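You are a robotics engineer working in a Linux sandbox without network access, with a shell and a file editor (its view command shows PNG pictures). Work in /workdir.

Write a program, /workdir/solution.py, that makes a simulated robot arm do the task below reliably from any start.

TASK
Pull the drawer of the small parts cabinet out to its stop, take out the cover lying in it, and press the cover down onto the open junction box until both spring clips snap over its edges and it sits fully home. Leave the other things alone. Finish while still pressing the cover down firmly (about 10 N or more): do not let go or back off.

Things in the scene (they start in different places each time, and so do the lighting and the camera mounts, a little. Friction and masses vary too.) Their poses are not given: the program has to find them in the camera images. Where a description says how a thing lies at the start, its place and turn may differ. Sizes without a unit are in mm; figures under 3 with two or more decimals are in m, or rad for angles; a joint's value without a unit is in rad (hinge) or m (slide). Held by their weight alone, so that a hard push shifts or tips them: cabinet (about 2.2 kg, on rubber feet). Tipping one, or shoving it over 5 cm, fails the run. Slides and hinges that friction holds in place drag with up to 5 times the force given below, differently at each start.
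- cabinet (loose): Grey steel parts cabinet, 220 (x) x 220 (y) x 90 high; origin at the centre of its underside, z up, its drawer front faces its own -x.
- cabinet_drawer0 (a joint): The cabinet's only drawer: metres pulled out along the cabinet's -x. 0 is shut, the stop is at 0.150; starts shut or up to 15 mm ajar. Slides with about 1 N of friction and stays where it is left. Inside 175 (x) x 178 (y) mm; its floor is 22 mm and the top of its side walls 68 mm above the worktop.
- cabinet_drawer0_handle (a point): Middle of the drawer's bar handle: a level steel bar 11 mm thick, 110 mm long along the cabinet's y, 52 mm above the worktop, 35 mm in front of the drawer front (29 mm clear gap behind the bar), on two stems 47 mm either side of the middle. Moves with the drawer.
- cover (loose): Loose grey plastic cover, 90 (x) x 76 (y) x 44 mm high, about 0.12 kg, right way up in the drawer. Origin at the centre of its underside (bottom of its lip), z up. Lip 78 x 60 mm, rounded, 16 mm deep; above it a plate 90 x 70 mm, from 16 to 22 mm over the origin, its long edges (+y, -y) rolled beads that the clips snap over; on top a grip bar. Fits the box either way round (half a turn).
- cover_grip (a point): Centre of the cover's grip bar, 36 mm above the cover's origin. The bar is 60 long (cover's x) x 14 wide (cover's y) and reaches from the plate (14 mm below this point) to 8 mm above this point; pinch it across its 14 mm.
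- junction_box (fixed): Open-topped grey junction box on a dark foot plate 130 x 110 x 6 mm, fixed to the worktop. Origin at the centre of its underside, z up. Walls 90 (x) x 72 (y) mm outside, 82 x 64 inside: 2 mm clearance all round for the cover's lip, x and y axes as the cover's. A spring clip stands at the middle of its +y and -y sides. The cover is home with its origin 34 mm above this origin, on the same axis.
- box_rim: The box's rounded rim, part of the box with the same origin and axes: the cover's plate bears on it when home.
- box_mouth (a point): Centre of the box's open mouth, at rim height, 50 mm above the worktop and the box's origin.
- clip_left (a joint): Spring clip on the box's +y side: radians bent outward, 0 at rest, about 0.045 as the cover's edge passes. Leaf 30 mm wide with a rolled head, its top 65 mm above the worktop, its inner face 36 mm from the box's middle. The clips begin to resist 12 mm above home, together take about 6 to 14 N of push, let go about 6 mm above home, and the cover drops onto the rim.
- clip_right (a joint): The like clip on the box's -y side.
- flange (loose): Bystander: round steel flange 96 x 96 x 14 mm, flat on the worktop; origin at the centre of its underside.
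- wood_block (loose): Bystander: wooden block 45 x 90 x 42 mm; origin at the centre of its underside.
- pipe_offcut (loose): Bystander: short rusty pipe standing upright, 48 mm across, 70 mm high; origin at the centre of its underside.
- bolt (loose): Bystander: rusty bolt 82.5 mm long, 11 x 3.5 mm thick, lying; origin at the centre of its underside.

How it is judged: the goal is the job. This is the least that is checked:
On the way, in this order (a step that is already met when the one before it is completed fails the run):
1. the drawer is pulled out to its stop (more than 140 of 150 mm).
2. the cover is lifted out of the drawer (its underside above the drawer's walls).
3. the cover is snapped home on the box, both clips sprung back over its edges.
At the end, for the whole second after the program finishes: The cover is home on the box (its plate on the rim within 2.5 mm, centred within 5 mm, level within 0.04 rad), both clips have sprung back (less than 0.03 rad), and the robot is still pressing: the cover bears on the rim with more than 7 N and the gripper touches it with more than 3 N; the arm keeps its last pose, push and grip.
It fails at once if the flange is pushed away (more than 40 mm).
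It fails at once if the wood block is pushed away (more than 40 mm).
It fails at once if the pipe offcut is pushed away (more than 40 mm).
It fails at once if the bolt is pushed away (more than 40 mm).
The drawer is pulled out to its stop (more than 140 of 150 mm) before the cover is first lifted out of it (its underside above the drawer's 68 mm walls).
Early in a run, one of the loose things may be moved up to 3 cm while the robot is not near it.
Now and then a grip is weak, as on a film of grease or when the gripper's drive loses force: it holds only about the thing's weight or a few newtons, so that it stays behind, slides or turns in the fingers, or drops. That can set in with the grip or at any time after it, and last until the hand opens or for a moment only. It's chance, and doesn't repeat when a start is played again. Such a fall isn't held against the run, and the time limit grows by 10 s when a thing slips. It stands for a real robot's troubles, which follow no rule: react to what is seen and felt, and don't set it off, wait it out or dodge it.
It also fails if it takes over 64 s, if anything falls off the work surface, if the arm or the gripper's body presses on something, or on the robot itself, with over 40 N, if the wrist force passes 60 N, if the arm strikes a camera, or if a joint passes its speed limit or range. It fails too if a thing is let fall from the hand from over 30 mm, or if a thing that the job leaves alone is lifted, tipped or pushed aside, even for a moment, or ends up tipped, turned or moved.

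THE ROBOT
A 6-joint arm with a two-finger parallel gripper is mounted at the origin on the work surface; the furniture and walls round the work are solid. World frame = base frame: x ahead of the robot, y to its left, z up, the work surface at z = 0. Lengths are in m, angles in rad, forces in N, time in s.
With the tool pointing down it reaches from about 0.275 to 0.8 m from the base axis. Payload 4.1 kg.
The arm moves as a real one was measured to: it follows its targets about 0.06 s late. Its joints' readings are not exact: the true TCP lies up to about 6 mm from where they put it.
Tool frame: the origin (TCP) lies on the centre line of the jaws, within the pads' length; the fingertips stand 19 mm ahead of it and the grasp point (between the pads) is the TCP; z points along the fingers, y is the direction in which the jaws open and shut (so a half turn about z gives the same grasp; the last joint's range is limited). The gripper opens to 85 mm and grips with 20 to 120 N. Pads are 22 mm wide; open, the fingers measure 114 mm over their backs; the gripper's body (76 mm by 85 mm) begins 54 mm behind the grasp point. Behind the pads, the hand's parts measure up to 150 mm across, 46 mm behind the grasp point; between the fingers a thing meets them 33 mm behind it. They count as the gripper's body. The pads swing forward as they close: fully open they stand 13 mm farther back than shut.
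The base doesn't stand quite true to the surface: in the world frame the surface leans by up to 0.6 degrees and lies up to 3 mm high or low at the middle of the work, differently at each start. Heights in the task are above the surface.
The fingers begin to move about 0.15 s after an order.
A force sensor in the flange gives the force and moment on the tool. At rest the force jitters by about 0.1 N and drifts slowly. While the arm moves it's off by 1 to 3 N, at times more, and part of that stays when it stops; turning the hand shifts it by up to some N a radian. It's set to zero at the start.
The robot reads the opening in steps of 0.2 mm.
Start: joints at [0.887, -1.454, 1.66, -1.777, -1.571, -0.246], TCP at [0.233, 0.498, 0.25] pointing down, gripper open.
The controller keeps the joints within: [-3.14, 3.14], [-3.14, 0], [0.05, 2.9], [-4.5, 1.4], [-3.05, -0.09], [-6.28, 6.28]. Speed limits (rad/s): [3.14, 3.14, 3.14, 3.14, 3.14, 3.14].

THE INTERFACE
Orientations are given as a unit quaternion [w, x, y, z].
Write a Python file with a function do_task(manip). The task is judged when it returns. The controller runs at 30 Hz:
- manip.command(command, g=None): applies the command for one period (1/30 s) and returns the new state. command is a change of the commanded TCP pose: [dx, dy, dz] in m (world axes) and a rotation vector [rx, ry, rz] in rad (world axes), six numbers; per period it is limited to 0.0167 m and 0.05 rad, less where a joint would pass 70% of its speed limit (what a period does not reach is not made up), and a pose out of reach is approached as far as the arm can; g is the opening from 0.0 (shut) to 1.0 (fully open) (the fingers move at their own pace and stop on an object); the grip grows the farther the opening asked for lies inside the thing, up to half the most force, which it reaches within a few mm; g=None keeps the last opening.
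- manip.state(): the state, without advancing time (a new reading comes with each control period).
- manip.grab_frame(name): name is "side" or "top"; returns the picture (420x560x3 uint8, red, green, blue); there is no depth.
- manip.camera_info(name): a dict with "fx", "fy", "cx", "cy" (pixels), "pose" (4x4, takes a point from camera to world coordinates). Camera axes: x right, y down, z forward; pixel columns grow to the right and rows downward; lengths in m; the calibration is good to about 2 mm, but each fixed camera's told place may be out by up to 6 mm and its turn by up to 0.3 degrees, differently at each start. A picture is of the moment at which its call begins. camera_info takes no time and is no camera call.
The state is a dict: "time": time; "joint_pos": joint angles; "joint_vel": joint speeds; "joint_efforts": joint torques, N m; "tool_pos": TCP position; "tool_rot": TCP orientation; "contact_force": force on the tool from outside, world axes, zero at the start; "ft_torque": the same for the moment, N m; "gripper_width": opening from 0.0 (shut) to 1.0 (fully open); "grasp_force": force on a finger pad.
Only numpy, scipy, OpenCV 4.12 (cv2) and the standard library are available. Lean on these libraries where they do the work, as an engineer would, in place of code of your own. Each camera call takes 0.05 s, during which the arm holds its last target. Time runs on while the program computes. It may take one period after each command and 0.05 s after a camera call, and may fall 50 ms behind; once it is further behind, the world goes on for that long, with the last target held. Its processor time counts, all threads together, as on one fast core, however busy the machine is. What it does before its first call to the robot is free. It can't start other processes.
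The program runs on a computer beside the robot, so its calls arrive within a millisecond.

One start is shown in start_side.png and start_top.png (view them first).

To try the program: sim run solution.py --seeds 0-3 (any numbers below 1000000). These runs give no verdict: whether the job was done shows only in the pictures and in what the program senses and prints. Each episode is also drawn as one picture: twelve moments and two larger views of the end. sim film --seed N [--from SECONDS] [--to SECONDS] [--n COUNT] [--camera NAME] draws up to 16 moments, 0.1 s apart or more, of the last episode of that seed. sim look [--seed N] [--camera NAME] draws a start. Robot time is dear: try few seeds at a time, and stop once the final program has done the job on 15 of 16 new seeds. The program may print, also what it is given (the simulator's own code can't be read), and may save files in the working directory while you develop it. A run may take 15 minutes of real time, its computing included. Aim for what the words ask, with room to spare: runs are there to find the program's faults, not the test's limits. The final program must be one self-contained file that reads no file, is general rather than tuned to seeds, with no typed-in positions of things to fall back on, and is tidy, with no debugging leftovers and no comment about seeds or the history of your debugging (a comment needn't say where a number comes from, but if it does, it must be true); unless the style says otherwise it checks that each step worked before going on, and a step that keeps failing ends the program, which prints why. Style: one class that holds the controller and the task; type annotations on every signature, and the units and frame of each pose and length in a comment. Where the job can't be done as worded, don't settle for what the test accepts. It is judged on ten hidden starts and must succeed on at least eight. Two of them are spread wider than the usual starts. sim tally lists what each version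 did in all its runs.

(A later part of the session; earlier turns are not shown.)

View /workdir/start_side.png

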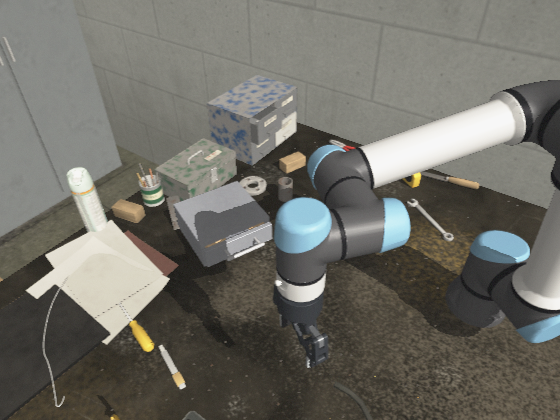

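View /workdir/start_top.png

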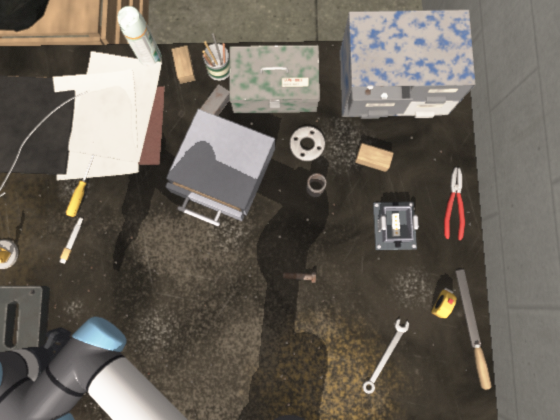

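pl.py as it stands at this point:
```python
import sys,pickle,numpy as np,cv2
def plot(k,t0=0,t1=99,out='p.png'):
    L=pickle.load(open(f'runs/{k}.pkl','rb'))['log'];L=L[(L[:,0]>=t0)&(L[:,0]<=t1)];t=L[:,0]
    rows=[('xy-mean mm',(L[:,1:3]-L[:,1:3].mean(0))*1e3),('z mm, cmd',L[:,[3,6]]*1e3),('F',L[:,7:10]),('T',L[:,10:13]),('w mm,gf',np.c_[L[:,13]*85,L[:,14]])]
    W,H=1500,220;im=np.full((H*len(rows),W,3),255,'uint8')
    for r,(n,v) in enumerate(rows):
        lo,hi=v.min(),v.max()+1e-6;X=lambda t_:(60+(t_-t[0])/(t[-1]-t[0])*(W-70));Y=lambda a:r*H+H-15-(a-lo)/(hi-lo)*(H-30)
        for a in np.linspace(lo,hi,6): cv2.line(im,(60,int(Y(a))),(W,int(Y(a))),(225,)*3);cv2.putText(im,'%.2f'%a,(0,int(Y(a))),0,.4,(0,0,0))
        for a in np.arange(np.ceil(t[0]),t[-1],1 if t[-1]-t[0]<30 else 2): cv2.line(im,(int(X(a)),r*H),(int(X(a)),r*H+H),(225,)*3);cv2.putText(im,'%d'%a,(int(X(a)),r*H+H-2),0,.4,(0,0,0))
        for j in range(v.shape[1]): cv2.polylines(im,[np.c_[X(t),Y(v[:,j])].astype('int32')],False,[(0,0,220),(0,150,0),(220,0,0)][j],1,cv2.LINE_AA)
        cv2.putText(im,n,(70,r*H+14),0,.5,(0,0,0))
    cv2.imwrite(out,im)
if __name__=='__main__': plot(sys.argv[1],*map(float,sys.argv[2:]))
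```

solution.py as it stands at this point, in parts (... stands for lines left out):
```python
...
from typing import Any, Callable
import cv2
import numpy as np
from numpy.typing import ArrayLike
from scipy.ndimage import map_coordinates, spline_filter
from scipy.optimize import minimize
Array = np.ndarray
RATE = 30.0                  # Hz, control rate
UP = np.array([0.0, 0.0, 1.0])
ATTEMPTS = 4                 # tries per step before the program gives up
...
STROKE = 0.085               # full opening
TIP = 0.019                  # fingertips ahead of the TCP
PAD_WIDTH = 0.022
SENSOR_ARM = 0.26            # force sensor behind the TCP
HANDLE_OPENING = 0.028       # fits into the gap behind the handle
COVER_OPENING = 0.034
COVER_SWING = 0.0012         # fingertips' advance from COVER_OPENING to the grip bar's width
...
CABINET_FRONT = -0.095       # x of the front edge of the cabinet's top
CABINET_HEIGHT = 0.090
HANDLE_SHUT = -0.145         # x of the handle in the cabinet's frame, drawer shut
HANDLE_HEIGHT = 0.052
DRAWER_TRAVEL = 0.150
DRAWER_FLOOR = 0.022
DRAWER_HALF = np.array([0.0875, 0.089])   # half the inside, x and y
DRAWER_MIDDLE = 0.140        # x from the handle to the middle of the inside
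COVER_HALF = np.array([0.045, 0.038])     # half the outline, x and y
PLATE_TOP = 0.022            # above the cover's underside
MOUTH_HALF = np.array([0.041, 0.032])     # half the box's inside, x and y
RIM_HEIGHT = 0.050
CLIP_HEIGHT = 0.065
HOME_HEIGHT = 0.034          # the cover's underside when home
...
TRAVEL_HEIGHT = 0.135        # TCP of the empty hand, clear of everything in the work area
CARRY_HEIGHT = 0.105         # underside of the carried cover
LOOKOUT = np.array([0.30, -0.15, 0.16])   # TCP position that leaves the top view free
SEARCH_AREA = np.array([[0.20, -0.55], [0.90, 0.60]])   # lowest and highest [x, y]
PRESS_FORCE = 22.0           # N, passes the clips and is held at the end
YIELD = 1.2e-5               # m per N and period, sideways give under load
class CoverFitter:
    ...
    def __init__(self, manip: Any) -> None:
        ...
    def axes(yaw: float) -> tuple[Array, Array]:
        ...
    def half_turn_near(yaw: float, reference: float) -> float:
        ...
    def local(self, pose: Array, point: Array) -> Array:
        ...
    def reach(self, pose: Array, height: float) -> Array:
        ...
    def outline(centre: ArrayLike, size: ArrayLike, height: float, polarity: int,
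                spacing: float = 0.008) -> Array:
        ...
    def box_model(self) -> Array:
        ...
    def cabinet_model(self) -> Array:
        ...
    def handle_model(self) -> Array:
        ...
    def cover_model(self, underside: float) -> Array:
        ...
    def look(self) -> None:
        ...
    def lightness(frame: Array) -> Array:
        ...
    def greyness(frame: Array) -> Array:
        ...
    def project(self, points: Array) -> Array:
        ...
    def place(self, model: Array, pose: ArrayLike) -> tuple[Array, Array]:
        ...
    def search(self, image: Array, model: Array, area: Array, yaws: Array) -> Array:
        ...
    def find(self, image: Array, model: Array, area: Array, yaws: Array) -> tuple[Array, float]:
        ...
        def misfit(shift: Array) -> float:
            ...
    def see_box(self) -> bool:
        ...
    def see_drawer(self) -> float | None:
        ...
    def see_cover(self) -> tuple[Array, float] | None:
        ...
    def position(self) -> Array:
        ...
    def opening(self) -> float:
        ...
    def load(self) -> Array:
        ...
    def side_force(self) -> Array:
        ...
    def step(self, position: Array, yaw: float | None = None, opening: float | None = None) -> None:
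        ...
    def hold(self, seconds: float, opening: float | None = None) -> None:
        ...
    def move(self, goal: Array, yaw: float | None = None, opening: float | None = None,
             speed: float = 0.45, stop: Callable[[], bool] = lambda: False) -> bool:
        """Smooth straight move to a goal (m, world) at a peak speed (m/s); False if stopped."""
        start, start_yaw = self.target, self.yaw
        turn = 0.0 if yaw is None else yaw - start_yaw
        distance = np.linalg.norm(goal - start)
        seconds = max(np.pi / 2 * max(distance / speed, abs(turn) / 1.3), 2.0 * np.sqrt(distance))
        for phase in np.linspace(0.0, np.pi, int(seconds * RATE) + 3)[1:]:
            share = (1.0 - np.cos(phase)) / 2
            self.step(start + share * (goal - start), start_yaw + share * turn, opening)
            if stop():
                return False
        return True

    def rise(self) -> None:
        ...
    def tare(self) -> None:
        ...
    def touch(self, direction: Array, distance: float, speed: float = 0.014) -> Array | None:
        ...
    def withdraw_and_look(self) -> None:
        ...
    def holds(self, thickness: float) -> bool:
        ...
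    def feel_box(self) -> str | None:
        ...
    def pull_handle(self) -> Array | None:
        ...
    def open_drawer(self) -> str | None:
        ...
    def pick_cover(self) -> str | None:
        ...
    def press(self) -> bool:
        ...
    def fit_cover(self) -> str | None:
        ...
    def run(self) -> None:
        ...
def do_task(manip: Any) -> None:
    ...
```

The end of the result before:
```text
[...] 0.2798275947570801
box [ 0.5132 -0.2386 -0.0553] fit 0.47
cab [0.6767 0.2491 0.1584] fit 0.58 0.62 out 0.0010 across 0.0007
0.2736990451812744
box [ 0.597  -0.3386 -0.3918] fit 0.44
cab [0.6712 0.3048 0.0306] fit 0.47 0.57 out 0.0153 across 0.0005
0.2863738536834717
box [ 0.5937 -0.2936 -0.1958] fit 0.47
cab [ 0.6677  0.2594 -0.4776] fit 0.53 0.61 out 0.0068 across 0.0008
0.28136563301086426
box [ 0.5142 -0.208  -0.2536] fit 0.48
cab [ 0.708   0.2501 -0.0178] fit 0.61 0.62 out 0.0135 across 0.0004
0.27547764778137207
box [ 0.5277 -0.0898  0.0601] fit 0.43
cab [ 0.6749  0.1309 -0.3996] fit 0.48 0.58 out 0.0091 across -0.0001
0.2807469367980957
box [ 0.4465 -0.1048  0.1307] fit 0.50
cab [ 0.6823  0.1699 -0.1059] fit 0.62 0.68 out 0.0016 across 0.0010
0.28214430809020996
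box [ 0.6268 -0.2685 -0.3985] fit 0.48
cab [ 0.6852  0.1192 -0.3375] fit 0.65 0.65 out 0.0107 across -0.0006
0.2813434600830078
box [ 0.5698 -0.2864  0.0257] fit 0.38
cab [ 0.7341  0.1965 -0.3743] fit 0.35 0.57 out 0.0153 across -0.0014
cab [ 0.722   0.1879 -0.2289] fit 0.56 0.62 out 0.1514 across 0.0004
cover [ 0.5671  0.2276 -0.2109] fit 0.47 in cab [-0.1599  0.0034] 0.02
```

```bash
cd /workdir; cat solution.py rec.py > dev.py; time sim run dev.py --seeds 1-3
```

```text
seed 1: ran (35.81 s, 0.42 s of it while the program computed)
  peaks (forces smoothed over 0.04 s; joint_speed as a share of its limit): {'wrist_N': 18.96, 'joint_speed': 0.61}
  printed:
    box [ 0.4712 -0.0714 -0.136 ] fit 0.45
    t 10.3 offset [ 4.9 -4.   0.9] span 0.0371
    cab [0.6698 0.3953 0.2692] fit 0.41 0.61 out 0.0045 across 0.0001
    t 19.6 pulled True rem -0.0030 drag [3.9 3.9 3.9 3.9 3.8 3.9 3.8 3.9 3.9 3.9 3.8 9.1]
    cab [0.6692 0.3953 0.2693] fit 0.41 0.68 out 0.1494 across 0.0002
    handle offset err -0.0031
    cover [0.4953 0.3609 0.2904] fit 0.38 in cab [-0.1768  0.0132] 0.02
    t 26.4 plate [ 0.      0.     -0.0001]
    t 34.5 end [-0.1 -0.3  1. ] [-2.8  1.3 20.4  0.4  0.9 -0. ]
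    The cover is home, pressed with 20 N.
    saved 32799060
seed 2: ran (35.08 s, 0.4 s of it while the program computed)
  peaks (forces smoothed over 0.04 s; joint_speed as a share of its limit): {'wrist_N': 20.24, 'joint_speed': 0.69}
  printed:
    box [ 0.4229 -0.1197 -0.0563] fit 0.50
    t 10.3 offset [-3.7  0.8 -1.4] span 0.0385
    cab [ 0.7264  0.1565 -0.5395] fit 0.54 0.67 out 0.0106 across 0.0010
    t 19.5 pulled True rem -0.0050 drag [1.1 1.  1.1 1.1 1.2 1.2 1.  1.2 1.2 1.1 1.1 5.6]
    cab [ 0.7268  0.1562 -0.5382] fit 0.50 0.62 out 0.1525 across 0.0008
    handle offset err -0.0029
    cover [ 0.576   0.2308 -0.6273] fit 0.39 in cab [-0.1676 -0.0133] -0.09
    t 25.9 plate [-0.0017 -0.0025  0.0024]
    t 33.8 end [ 0.4 -0.5  0.4] [-2.8  1.6 21.1  0.8  0.6  0.1]
    The cover is home, pressed with 21 N.
    saved 58961199
seed 3: ran (37.73 s, 0.41 s of it while the program computed)
  peaks (forces smoothed over 0.04 s; joint_speed as a share of its limit): {'wrist_N': 19.38, 'joint_speed': 0.56}
  printed:
    box [ 0.4752 -0.287  -0.0552] fit 0.46
    t 12.1 offset [ 1.7  7.8 -3.4] span 0.0399
    cab [0.6092 0.307  0.1084] fit 0.54 0.62 out 0.0018 across 0.0000
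    t 21.3 pulled True rem -0.0034 drag [2.  2.1 2.  2.  2.1 2.  2.  2.  2.  2.2 2.  7.7]
    cab [0.6087 0.3069 0.1081] fit 0.57 0.67 out 0.1495 across -0.0000
    handle offset err -0.0034
    cover [0.4307 0.2861 0.2025] fit 0.43 in cab [-0.1792 -0.0015] 0.09
    t 27.7 plate [ 0.     -0.      0.0003]
    t 36.4 end [ 0.4 -0.3  0.1] [-2.8  2.  20.4  0.9  0.8  0.1]
    The cover is home, pressed with 20 N.
    saved 99206406
seed 1 drawn, picture: /workdir/pics/film_16_1.png
seed 2 drawn, picture: /workdir/pics/film_16_2.png
seed 3 drawn, picture: /workdir/pics/film_16_3.png
3 run

real	0m50.026s
user	0m0.024s
sys	0m0.007s
```

View /workdir/pics/film_16_2.png

```bash
cd /workdir; python3 -c "
from pl import *
plot('32799060',24,40,'p.png');plot('58961199',14,35,'p2.png')
np.set_printoptions(suppress=True,linewidth=200,precision=2)
for k,a,b in (('58961199',25.4,27),('32799060',30.4,35)):
  L=pickle.load(open(f'runs/{k}.pkl','rb'))['log'];print(np.c_[L[:,0],L[:,1:7]*1e3,L[:,7:13],L[:,13]*85,L[:,14]][(L[:,0]>a)&(L[:,0]<b)][::2])
"
```

View /workdir/p2.png

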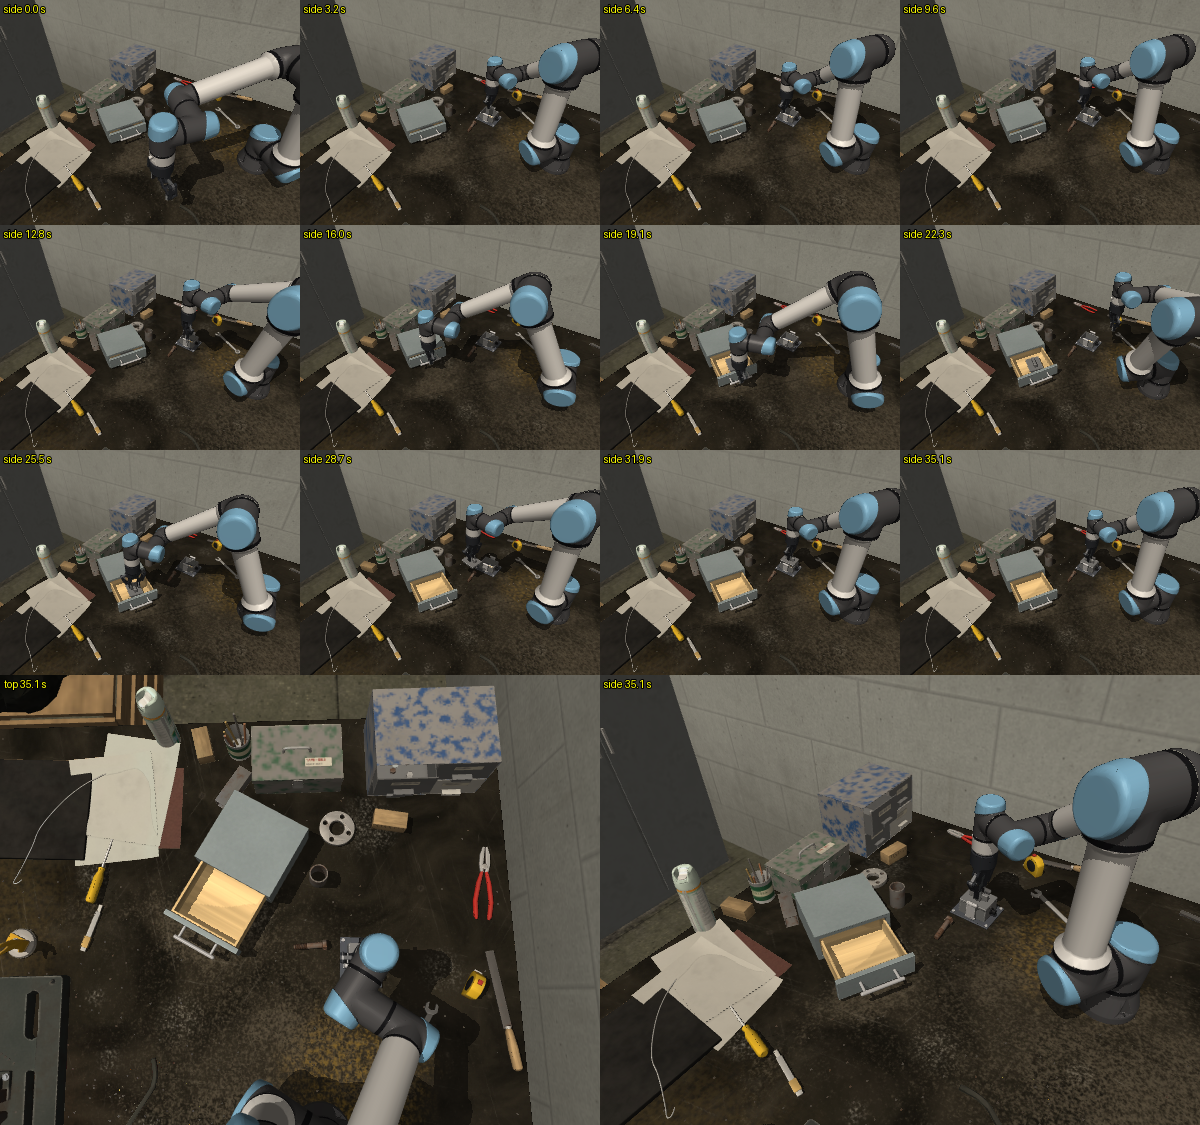

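```text
[[ 25.42 568.15 230.45  75.68 569.86 232.99  73.58  -2.45  -0.51   0.19  -0.    -0.02  -0.03  34.07   0.  ]
 [ 25.48 568.15 230.45  73.01 569.86 232.99  70.91  -3.03  -0.91   0.51  -0.    -0.02  -0.01  34.07   0.  ]
 [ 25.55 568.14 230.46  70.33 569.86 232.99  68.24  -2.55  -0.93   0.4    0.    -0.01  -0.02  34.07   0.  ]
 [ 25.62 568.05 230.45  68.16 569.86 232.99  67.31  -2.6   -0.79  -0.3   -0.    -0.    -0.02  34.07   0.  ]
 [ 25.68 568.09 230.47  67.14 569.86 232.99  66.38  -2.44  -0.79   0.26   0.01  -0.02   0.01  34.07   0.  ]
 [ 25.75 568.15 230.45  66.29 569.86 232.99  65.44  -2.39  -0.92   0.45  -0.01  -0.03  -0.01  34.07   0.  ]
 [ 25.82 568.16 230.44  65.39 569.86 232.99  64.51  -2.21  -0.59   0.04  -0.01  -0.03  -0.03  34.07   0.  ]
 [ 25.88 568.16 230.45  64.45 569.86 232.99  63.58  -1.99  -0.76   0.13   0.    -0.03  -0.    34.07   0.  ]
 [ 25.95 568.29 230.48  63.87 569.88 232.99  63.8   -3.96  -1.96   7.93  -0.21   0.4   -0.02  34.07   4.13]
 [ 26.02 568.27 230.41  64.27 569.88 232.99  64.4   -2.12  -0.85   0.41  -0.    -0.01  -0.01  34.07   0.  ]
 [ 26.08 568.17 230.43  64.82 569.88 232.99  65.    -2.3   -1.05   0.45  -0.    -0.01  -0.01  34.07   0.  ]
 [ 26.15 568.22 230.45  65.22 569.88 232.99  65.    -2.09  -0.87   0.07   0.    -0.04   0.01  34.07   0.  ]
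 [ 26.22 568.2  230.47  65.25 569.88 232.99  65.    -2.31  -0.95   0.05  -0.    -0.02  -0.    34.07   0.  ]
 [ 26.28 568.18 230.47  65.24 569.88 232.99  65.    -2.2   -0.82  -0.13   0.    -0.02  -0.01  28.07   0.  ]
 [ 26.35 568.17 230.49  65.2  569.88 232.99  65.    -0.86   0.66   0.76   0.24  -0.2   -0.01  18.33   0.04]
 [ 26.42 568.32 230.51  65.43 569.88 232.99  65.    -2.99  -0.78   2.83   0.04   0.16   0.01  12.65  60.17]
 [ 26.48 568.32 230.5   65.44 569.88 232.99  65.    -2.71  -0.9    2.47   0.06   0.06   0.01  12.65  60.17]
 [ 26.55 568.31 230.49  65.43 569.88 232.99  65.    -2.7   -0.94   2.27   0.08   0.05   0.    12.65  60.17]
 [ 26.62 568.29 230.5   65.41 569.88 232.99  65.    -2.74  -0.99   2.38   0.07   0.04   0.01  12.65  60.17]
 [ 26.68 568.3  230.49  65.43 569.88 232.99  65.    -2.79  -1.02   2.59   0.08   0.04  -0.01  12.65  60.17]
 [ 26.75 568.22 230.49  65.56 569.88 232.99  66.04  -2.06  -0.95  -0.72   0.05  -0.09  -0.04  12.65  59.71]
 [ 26.82 568.   230.4   66.85 569.88 232.99  69.11  -2.65  -0.88  -1.26  -0.    -0.     0.01  12.65  59.64]
 [ 26.88 567.97 230.39  70.38 569.88 232.99  74.05  -2.33  -1.26  -2.16   0.01  -0.02  -0.02  12.65  59.64]
 [ 26.95 568.   230.37  75.77 569.88 232.99  80.62  -2.76  -1.01  -2.09   0.01  -0.02  -0.02  12.65  59.64]]
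[[ 30.41 476.16 -75.42 133.69 476.15 -75.4  129.4   -4.32   0.54  -1.41   0.01   0.04  -0.04  12.65  59.65]
 [ 30.48 476.1  -75.37 127.6  476.15 -75.4  123.42  -4.5    0.17  -0.99   0.01   0.04  -0.04  12.65  59.65]
 [ 30.54 476.04 -75.37 121.75 476.15 -75.4  118.16  -5.17  -0.3   -1.88   0.     0.04  -0.03  12.65  59.65]
 [ 30.61 476.   -75.34 116.78 476.15 -75.4  114.25  -4.91   0.29  -1.15  -0.01   0.03  -0.03  12.65  59.64]
 [ 30.68 475.96 -75.32 113.4  476.15 -75.4  112.17  -5.03   0.3   -1.73  -0.01   0.03  -0.02  12.65  59.64]
 [ 30.74 475.94 -75.32 111.83 476.15 -75.4  111.9   -5.3    0.32  -1.92   0.02   0.03  -0.03  12.65  59.64]
 [ 30.81 476.   -75.34 111.66 476.15 -75.4  111.9   -5.06   0.13  -1.05   0.     0.03  -0.03  12.65  59.64]
 [ 30.88 476.05 -75.35 111.74 476.15 -75.4  111.9   -4.92   0.31  -1.21   0.     0.01  -0.02  12.65  59.64]
 [ 30.94 476.08 -75.37 111.79 476.15 -75.4  111.9   -4.97   0.34  -1.53   0.01   0.03  -0.03  12.65  59.64]
 [ 31.01 476.08 -75.39 111.82 476.15 -75.4  111.9   -4.93   0.22  -1.2    0.01   0.02  -0.04  12.65  59.64]
 [ 31.07 476.12 -75.39 111.57 476.14 -75.4  111.1   -4.73   0.3   -1.19  -0.02   0.02  -0.03  12.65  59.64]
 [ 31.14 476.09 -75.37 110.81 476.15 -75.4  110.3   -5.25   0.13  -1.52   0.01   0.03  -0.05  12.65  59.64]
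 [ 31.21 476.05 -75.37 109.96 476.14 -75.4  109.5   -5.13   0.47  -1.33   0.     0.02  -0.02  12.65  59.64]
 [ 31.27 476.06 -75.37 109.18 476.13 -75.4  108.7   -4.94  -0.33  -0.88  -0.01   0.05  -0.05  12.65  59.64]
 [ 31.34 476.05 -75.38 108.36 476.13 -75.41 107.9   -5.36  -0.15  -1.15   0.02   0.04  -0.06  12.65  59.64]
 [ 31.41 476.03 -75.39 107.56 476.12 -75.42 107.1   -4.93  -0.28  -0.98  -0.     0.02  -0.03  12.65  59.64]
 [ 31.48 476.04 -75.4  106.77 476.11 -75.43 106.3   -4.99   0.08  -1.09   0.     0.02  -0.02  12.65  59.64]
 [ 31.54 476.02 -75.38 105.95 476.11 -75.44 105.5   -4.97  -0.01  -1.36  -0.     0.03  -0.03  12.65  59.64]
 [ 31.61 476.01 -75.41 105.16 476.1  -75.44 104.7   -5.39  -0.1   -1.14   0.01   0.04  -0.04  12.65  59.64]
 [ 31.68 476.03 -75.41 104.37 476.09 -75.45 103.9   -5.21   0.2   -1.57  -0.01   0.04  -0.04  12.65  59.64]
 [ 31.74 476.01 -75.41 103.56 476.08 -75.45 103.1   -5.36  -0.13  -1.08  -0.     0.03  -0.03  12.65  59.64]
 [ 31.81 475.98 -75.41 102.76 476.07 -75.46 102.3   -5.51   0.14  -1.49  -0.     0.02  -0.05  12.65  59.64]
 [ 31.88 475.98 -75.4  101.97 476.06 -75.46 101.5   -5.52   0.26  -1.07   0.     0.04  -0.03  12.65  59.64]
 [ 31.94 475.96 -75.43 101.16 476.05 -75.46 100.7   -5.28   0.4   -1.5   -0.01   0.03  -0.03  12.65  59.64]
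 [ 32.01 475.94 -75.41 100.35 476.04 -75.46  99.9   -5.28   0.09  -1.21   0.02   0.03  -0.02  12.65  59.64]
 [ 32.08 475.96 -75.43  99.56 476.03 -75.46  99.1   -5.29   0.25  -1.46  -0.02   0.03  -0.03  12.65  59.64]
 [ 32.14 475.93 -75.44  98.76 476.02 -75.46  98.3   -5.04   0.07  -1.55   0.     0.03  -0.02  12.65  59.64]
 [ 32.21 475.93 -75.43  97.95 476.02 -75.47  97.5   -5.43  -0.01  -1.19   0.01   0.01  -0.05  12.65  59.64]
 [ 32.27 475.93 -75.44  97.17 476.01 -75.48  96.7   -5.16  -0.21  -1.03  -0.     0.02  -0.05  12.65  59.64]
 [ 32.34 475.92 -75.44  96.39 476.   -75.49  95.9   -5.23   0.23  -1.13   0.     0.02  -0.02  12.65  59.64]
 [ 32.41 475.9  -75.43  95.55 475.99 -75.48  95.1   -5.21   0.52  -1.19  -0.02   0.02  -0.02  12.65  59.64]
 [ 32.48 475.91 -75.45  94.76 475.98 -75.48  94.3   -5.25   0.17  -0.97  -0.     0.02  -0.03  12.65  59.64]
 [ 32.54 475.9  -75.45  93.97 475.97 -75.48  93.5   -5.23   0.26  -1.03   0.01   0.02  -0.04  12.65  59.64]
 [ 32.61 475.89 -75.46  93.18 475.97 -75.49  92.7   -5.31  -0.06  -1.18   0.01   0.04  -0.05  12.65  59.64]
 [ 32.67 475.88 -75.46  92.37 475.96 -75.49  91.9   -5.32   0.06  -1.23  -0.01   0.05  -0.04  12.65  59.64]
 [ 32.74 475.87 -75.46  91.57 475.95 -75.5   91.1   -5.24  -0.23  -0.94  -0.     0.02  -0.04  12.65  59.64]
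 [ 32.81 475.86 -75.47  90.76 475.93 -75.5   90.3   -5.     0.35  -1.18  -0.     0.04  -0.03  12.65  59.64]
 [ 32.88 475.86 -75.48  89.99 475.92 -75.5   89.5   -5.33   0.17  -0.73   0.02   0.02  -0.02  12.65  59.64]
 [ 32.94 475.86 -75.49  89.19 475.92 -75.5   88.7   -5.86   0.79   4.5    0.11   0.25   0.    12.65  60.29]
 [ 33.01 476.13 -75.59  88.84 475.89 -75.49  88.11  -6.2    0.7    7.79   0.12   0.22   0.03  12.65  60.79]
 [ 33.08 476.23 -75.64  88.44 475.86 -75.49  87.6   -5.64   0.48   8.08   0.12   0.08   0.06  12.65  60.9 ]
 [ 33.14 476.26 -75.65  87.97 475.84 -75.48  87.1   -5.49   0.42   8.15   0.12   0.03   0.04  12.65  60.95]
 [ 33.21 476.27 -75.64  87.5  475.83 -75.48  86.61  -5.15   0.45   8.39   0.1   -0.     0.09  12.65  60.96]
 [ 33.27 476.26 -75.64  87.02 475.82 -75.48  86.12  -5.04   0.3    7.98   0.09  -0.02   0.07  12.65  60.93]
 [ 33.34 476.24 -75.62  86.51 475.82 -75.48  85.61  -5.01   0.28   7.5    0.06  -0.03   0.08  12.65  60.86]
 [ 33.41 476.21 -75.61  85.94 475.81 -75.48  85.07  -4.98   0.13   6.58   0.06  -0.05   0.08  12.65  60.78]
 [ 33.48 476.15 -75.62  85.34 475.81 -75.48  84.49  -4.89   0.07   5.3    0.05  -0.07   0.1   12.65  60.67]
 [ 33.54 476.13 -75.58  84.7  475.81 -75.48  83.87  -5.21   0.61   4.57   0.03  -0.06   0.11  12.65  60.51]
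 [ 33.61 476.05 -75.56  83.99 475.8  -75.48  83.21  -5.2    0.09   3.19  -0.    -0.09   0.09  12.65  60.34]
 [ 33.67 475.97 -75.54  83.22 475.8  -75.49  82.51  -4.63   0.28   1.68  -0.03  -0.1    0.1   12.65  60.16]
 [ 33.74 475.86 -75.51  82.38 475.81 -75.49  81.73  -4.95   0.04  -0.11  -0.06  -0.08   0.1   12.65  59.96]
 [ 33.81 475.79 -75.49  81.49 475.81 -75.49  80.93  -4.62  -0.11  -2.    -0.1   -0.07   0.11  12.65  59.72]
 [ 33.88 475.69 -75.48  80.57 475.81 -75.5   80.13  -5.05  -0.44  -3.07  -0.13  -0.05   0.09  12.65  59.51]
 [ 33.94 475.61 -75.46  79.67 475.81 -75.52  79.33  -5.17  -0.42  -4.62  -0.14   0.     0.07  12.65  59.32]
 [ 34.01 475.55 -75.45  78.79 475.8  -75.54  78.53  -4.92  -0.88  -5.21  -0.14   0.03   0.05  12.65  59.16]
 [ 34.08 475.5  -75.47  77.94 475.8  -75.57  77.73  -5.04  -0.75  -4.84  -0.13   0.05   0.04  12.65  59.08]
 [ 34.14 475.61 -75.56  77.25 475.79 -75.6   76.93  -4.83  -0.12  -1.18  -0.01   0.01  -0.02  12.65  59.58]
 [ 34.21 475.93 -75.69  76.98 475.75 -75.59  76.31  -9.32   1.8   15.23   0.44   1.2   -0.07  12.65  61.93]
 [ 34.27 476.13 -75.78  76.95 475.64 -75.55  76.14 -10.1    2.32  18.39   0.57   1.45  -0.05  12.65  62.34]
 [ 34.34 476.08 -75.75  76.94 475.52 -75.51  76.03  -8.98   1.69  17.3    0.45   1.13  -0.04  12.65  62.22]
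 [ 34.41 476.06 -75.75  76.91 475.42 -75.48  75.91  -8.83   1.88  18.62   0.45   1.08  -0.04  12.65  62.4 ]
 [ 34.48 476.04 -75.75  76.91 475.33 -75.44  75.84  -8.16   1.73  19.18   0.44   0.98  -0.05  12.65  62.49]]
```

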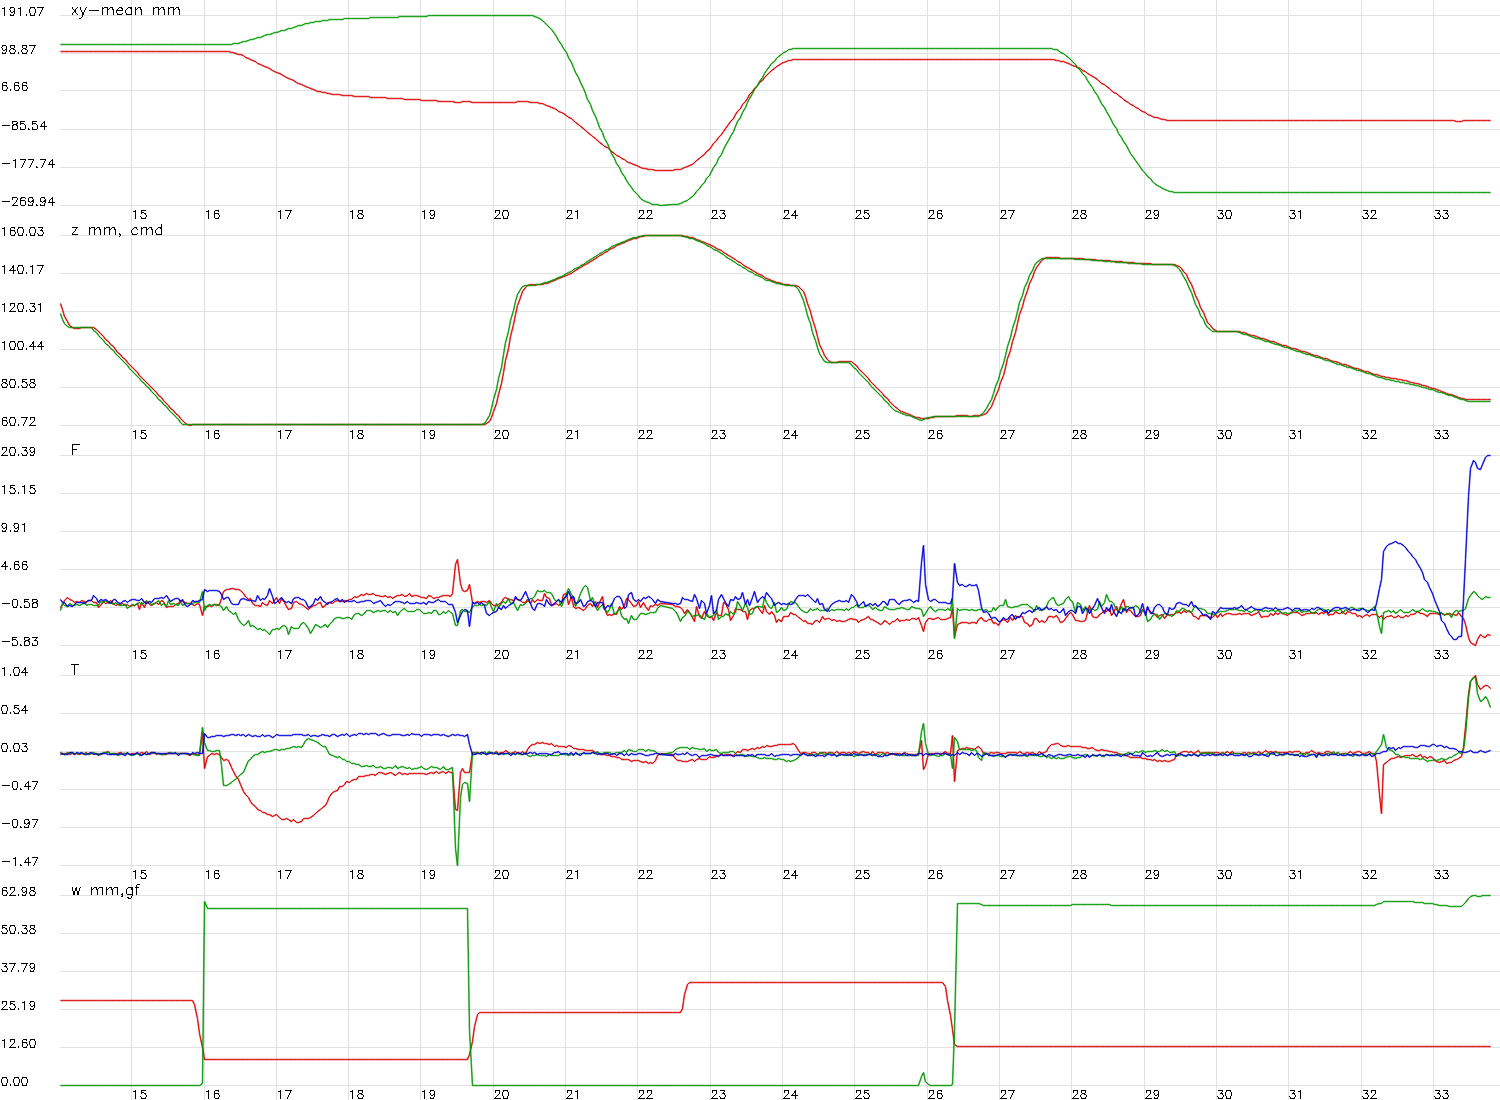

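```bash
cd /workdir; python3 - <<'E'
s=open('solution.py').read()
s=s.replace('''        seconds = max(np.pi / 2 * max(distance / speed, abs(turn) / 1.3), 2.0 * np.sqrt(distance))
''','''        radius = np.linalg.norm(np.linspace(start[:2], goal[:2], 9), axis=1).min()
        swing = np.linalg.norm((goal - start)[:2]) / radius   # rad, bounds the base joint's turn
        at_peak_rate = max(distance / speed, abs(turn) / 1.3, (swing + abs(turn)) / 2.0)
        seconds = max(np.pi / 2 * at_peak_rate, 2.0 * np.sqrt(distance))
''')
open('solution.py','w').write(s)
E
cat > x1.py <<'E'
def fit_cover(self):
    print(self.pick_cover())
    ex,ey=self.axes(self.box[2])
    home = self.mouth + (HOME_HEIGHT - RIM_HEIGHT + PLATE_TOP + TIP) * UP
    self.move(home + (CARRY_HEIGHT - HOME_HEIGHT) * UP, self.box[2], speed=0.35)
    for dx,dy in ((.004,0),(-.004,0),(.008,0),(-.008,0),(0,.005),(0,0)):
        self.move(home + .034*UP); self.move(home+dx*ex+dy*ey + (.034 if dy else .020) * UP, speed=0.1); self.tare()
        rows=[]
        for i in range(90 if dy else 55):
            f=self.load[:3]; self.step(self.target-np.clip(2e-5*(14-f[2]),-4e-4,4e-4)*UP+YIELD*f*[1,1,0])
            d=self.position-home; L=self.load; cop=np.cross(L[3:]-np.cross(-.295*UP,L[:3]),-UP)/max(L[2],1)
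            rows.append([d@ex*1e3,d@ey*1e3,d[2]*1e3,L[:3]@ex,L[:3]@ey,L[2],cop@ex*1e3,cop@ey*1e3])
            if d[2]<(.0115 if dx or dy else .004): break
        print('trial',dx,dy,self.state['time']);r=np.array(rows);print(np.array2string(r[r[:,5]>2][::5].round(1),suppress_small=True),r[-1].round(1))
    e=[]
    for sg in (1,-1):
        for i in range(90):
            self.step(self.target+sg*ex*.00015)
            if -sg*self.load[:3]@ex>9: break
        e.append((self.position-home)@ex*1e3)
    print('PLAY',e,np.mean(e))
CoverFitter.fit_cover=fit_cover
E
cat solution.py x1.py rec.py > dev.py; sim run dev.py --seeds 4-5
```

```text
seed 4: ran (51.8 s, 0.42 s of it while the program computed)
  peaks (forces smoothed over 0.04 s; joint_speed as a share of its limit): {'wrist_N': 13.13, 'joint_speed': 0.51}
  printed:
    box [ 0.577  -0.1881 -0.0595] fit 0.49
    t 11.2 offset [8.5 2.4 4.1] span 0.0370
    cab [ 0.7462  0.1899 -0.0602] fit 0.64 0.70 out 0.0091 across 0.0003
    t 20.8 pulled True rem -0.0048 drag [1.8 1.8 1.9 1.8 1.8 1.8 1.9 1.8 1.8 1.8 1.8 3.5]
    cab [ 0.7462  0.1899 -0.0603] fit 0.64 0.67 out 0.1493 across 0.0000
    handle offset err -0.0055
    cover [0.574  0.2126 0.0895] fit 0.26 in cab [-0.1732  0.0123] 0.15
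    t 27.3 plate [-0.      0.     -0.0011]
    None
    trial 0.004 0 33.7
    [[ 3.9 -0.  15.9 -2.8  0.3  4.9 41.4 -5.5]
     [ 3.8 -0.1 15.7 -5.5  0.7 10.  49.3 10.8]
     [ 3.7 -0.2 15.5 -4.4  0.8 11.5 41.9  5.9]
     [ 3.6 -0.1 15.4 -3.7  0.4 12.  51.1 12.4]
     [ 3.3 -0.1 15.2 -5.3  0.1 12.2 42.9 14.1]
     [ 2.6 -0.1 14.6 -6.4 -0.4  8.6 36.9 20.5]
     [ 2.   0.  13.6 -5.4 -0.1  3.5 33.8 12.6]
     [ 1.8 -0.  12.7 -6.   0.4  9.5  2.9  0.4]] [ 1.7 -0.1 12.7 -4.8  0.3 10.9 -0.1  7.3]
    trial -0.004 0 36.3333
    [[ -4.    0.   15.6   0.8  -0.1   2.3  -8.1   7.6]
     [ -3.5  -0.   14.9   2.9   0.1   4.4 -17.7 -12.8]
     [ -3.1  -0.   14.1   4.8   0.1   4.5 -27.6  -9.8]
     [ -2.8  -0.1  13.1   5.6   0.1   3.1 -25.6 -25. ]
     [ -2.5  -0.1  12.5   1.3   0.5   9.7  11.9  -8. ]
     [ -2.4  -0.1  12.2   1.4   0.6   9.9  -2.9 -13.1]
     [ -2.4  -0.1  11.7   1.    0.6  10.    2.5 -13.7]] [ -2.4  -0.1  11.4   0.8   0.5   9.8   1.2 -13.9]
    trial 0.008 0 39.1333
    [[  8.    0.   16.5   0.2   0.3   3.5 -16.  -15.4]
     [  8.3  -0.1  16.1  -1.3   0.3   8.3  31.    4.9]
     [  8.4  -0.1  15.8  -1.8   0.6  11.5  33.   -1.1]
     [  8.3  -0.2  15.8  -2.    0.3  12.6  32.7   5.5]
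     [  8.3  -0.2  15.7  -1.7   0.1  13.2  32.    7.6]
     [  8.2  -0.2  15.7  -1.2   0.1  13.2  31.    3.9]
     [  8.2  -0.2  15.7  -1.    0.3  13.3  31.9   0.6]
     [  8.2  -0.2  15.6  -0.8   0.1  13.6  31.6   5.2]
     [  8.1  -0.1  15.6  -0.4   0.1  13.5  28.9   4.5]] [ 8.1 -0.2 15.6 -0.8  0.2 13.5 37.7  1.7]
    trial -0.008 0 41.9
    [[ -8.   -0.   16.7   0.5  -0.6   2.6 -54.4  90.4]
     [ -7.8  -0.1  16.3  -1.8   1.3  10.9 -38.9   9.1]
     [ -7.8  -0.   16.2  -1.7   1.3  12.4 -39.    9.9]
     [ -7.8   0.   16.2  -1.5   1.2  13.2 -35.5   9.2]
     [ -7.8   0.1  16.3  -1.    1.1  13.4 -38.2   9.8]
     [ -7.9   0.1  16.2  -0.4   0.9  13.7 -43.1  10.3]
     [ -7.9   0.1  16.2  -0.4   0.6  13.6 -38.3  11. ]
     [ -7.9   0.1  16.3  -0.4   0.3  13.9 -37.4  12.5]
     [ -7.9   0.1  16.2  -0.1   0.3  14.  -39.1  11.4]] [ -7.9   0.1  16.3  -0.1   0.1  13.7 -40.7  15.9]
    trial 0 0.005 45.7333
    [[ -0.1   5.2  16.4  -0.7   0.2   4.   12.5  12.6]
     [  0.1   5.   16.1  -1.9  -0.5   9.7   3.9   9.9]
     [  0.1   4.8  16.   -2.2  -1.   12.2   1.   21.1]
     [  0.1   4.7  16.   -0.9  -1.5  12.7  -8.6  22.9]
     [  0.1   4.5  15.9  -0.2  -2.1  12.6 -13.5  18.3]
     [  0.1   4.2  15.7  -0.2  -3.3  12.  -12.   27.3]] [  0.1   4.2  15.7  -0.2  -3.2  12.1 -14.1  18.6]
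    trial 0 0 48.5
    [[ 0.  -0.1 12.9 -0.8 -0.7  3.6 24.8 15.7]
     [ 0.2 -0.2 12.6 -1.1  0.4  8.6  4.9 -6.5]
     [ 0.3 -0.2 12.2 -0.3  0.4  9.2  2.4 -4.4]
     [ 0.4 -0.2 11.8  0.   0.4  9.4 -1.7 -4.3]
     [ 0.4 -0.1 11.3  0.1  0.4  9.3 -0.7 -4.1]
     [ 0.4 -0.1 10.8  0.3  0.3  9.  -6.4 -2.1]] [  0.4  -0.1  10.5   0.6   0.1   8.8 -15.8   3.4]
    PLAY [np.float64(1.8249801900339284), np.float64(-2.8210155304991082)] -0.4980176702325899
    The cover is home, pressed with 3 N.
    saved 21948911
seed 5: ran (47.35 s, 0.43 s of it while the program computed)
  peaks (forces smoothed over 0.04 s; joint_speed as a share of its limit): {'wrist_N': 15.62, 'joint_speed': 0.4}
  printed:
    box [ 0.5132 -0.2386 -0.0553] fit 0.47
    t 11.6 offset [ 4.3  1.9 -2.5] span 0.0393
    cab [0.6768 0.249  0.1587] fit 0.58 0.62 out 0.0011 across 0.0008
    t 21.2 pulled True rem -0.0032 drag [3.4 3.5 3.5 3.4 3.5 3.4 3.5 3.5 3.5 3.6 3.5 9.5]
    cab [0.6781 0.2494 0.1547] fit 0.63 0.68 out 0.1494 across -0.0006
    handle offset err -0.0052
    cover [ 0.5001  0.2182 -0.0245] fit 0.19 in cab [-0.1807 -0.0035] -0.18
    the cover is not to be seen lying the right way up
    trial 0.004 0 27.4833
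    [] [  4.    0.1  11.3   0.1  -0.    0.2 -39.5  -1.2]
    trial -0.004 0 29.55
    [] [ -4.1  -0.   11.3   0.   -0.2   0.2 -35.5  61.7]
    trial 0.008 0 31.5833
    [] [ 8.000e+00 -1.000e-01  1.150e+01 -2.000e-01 -7.000e-01 -2.000e-01
      4.490e+01  1.545e+02]
    trial -0.008 0 33.6167
    [] [ -7.9  -0.   11.4  -0.1   0.1  -0.3  17.9 -34. ]
    trial 0 0.005 37.25
    [] [-0.1  5.2 11.3 -0.2 -0.   0.2 39.  23. ]
    trial 0 0 40.05
    [] [-0.1 -0.2  5.1 -0.2 -0.2  0.3 41.1 77.1]
    PLAY [np.float64(13.224027720620779), np.float64(0.1655487660751667)] 6.694788243347973
    The cover is home, pressed with -0 N.
    saved 89244845
seed 4 drawn, picture: /workdir/pics/film_18_4.png
seed 5 drawn, picture: /workdir/pics/film_18_5.png
2 run
```

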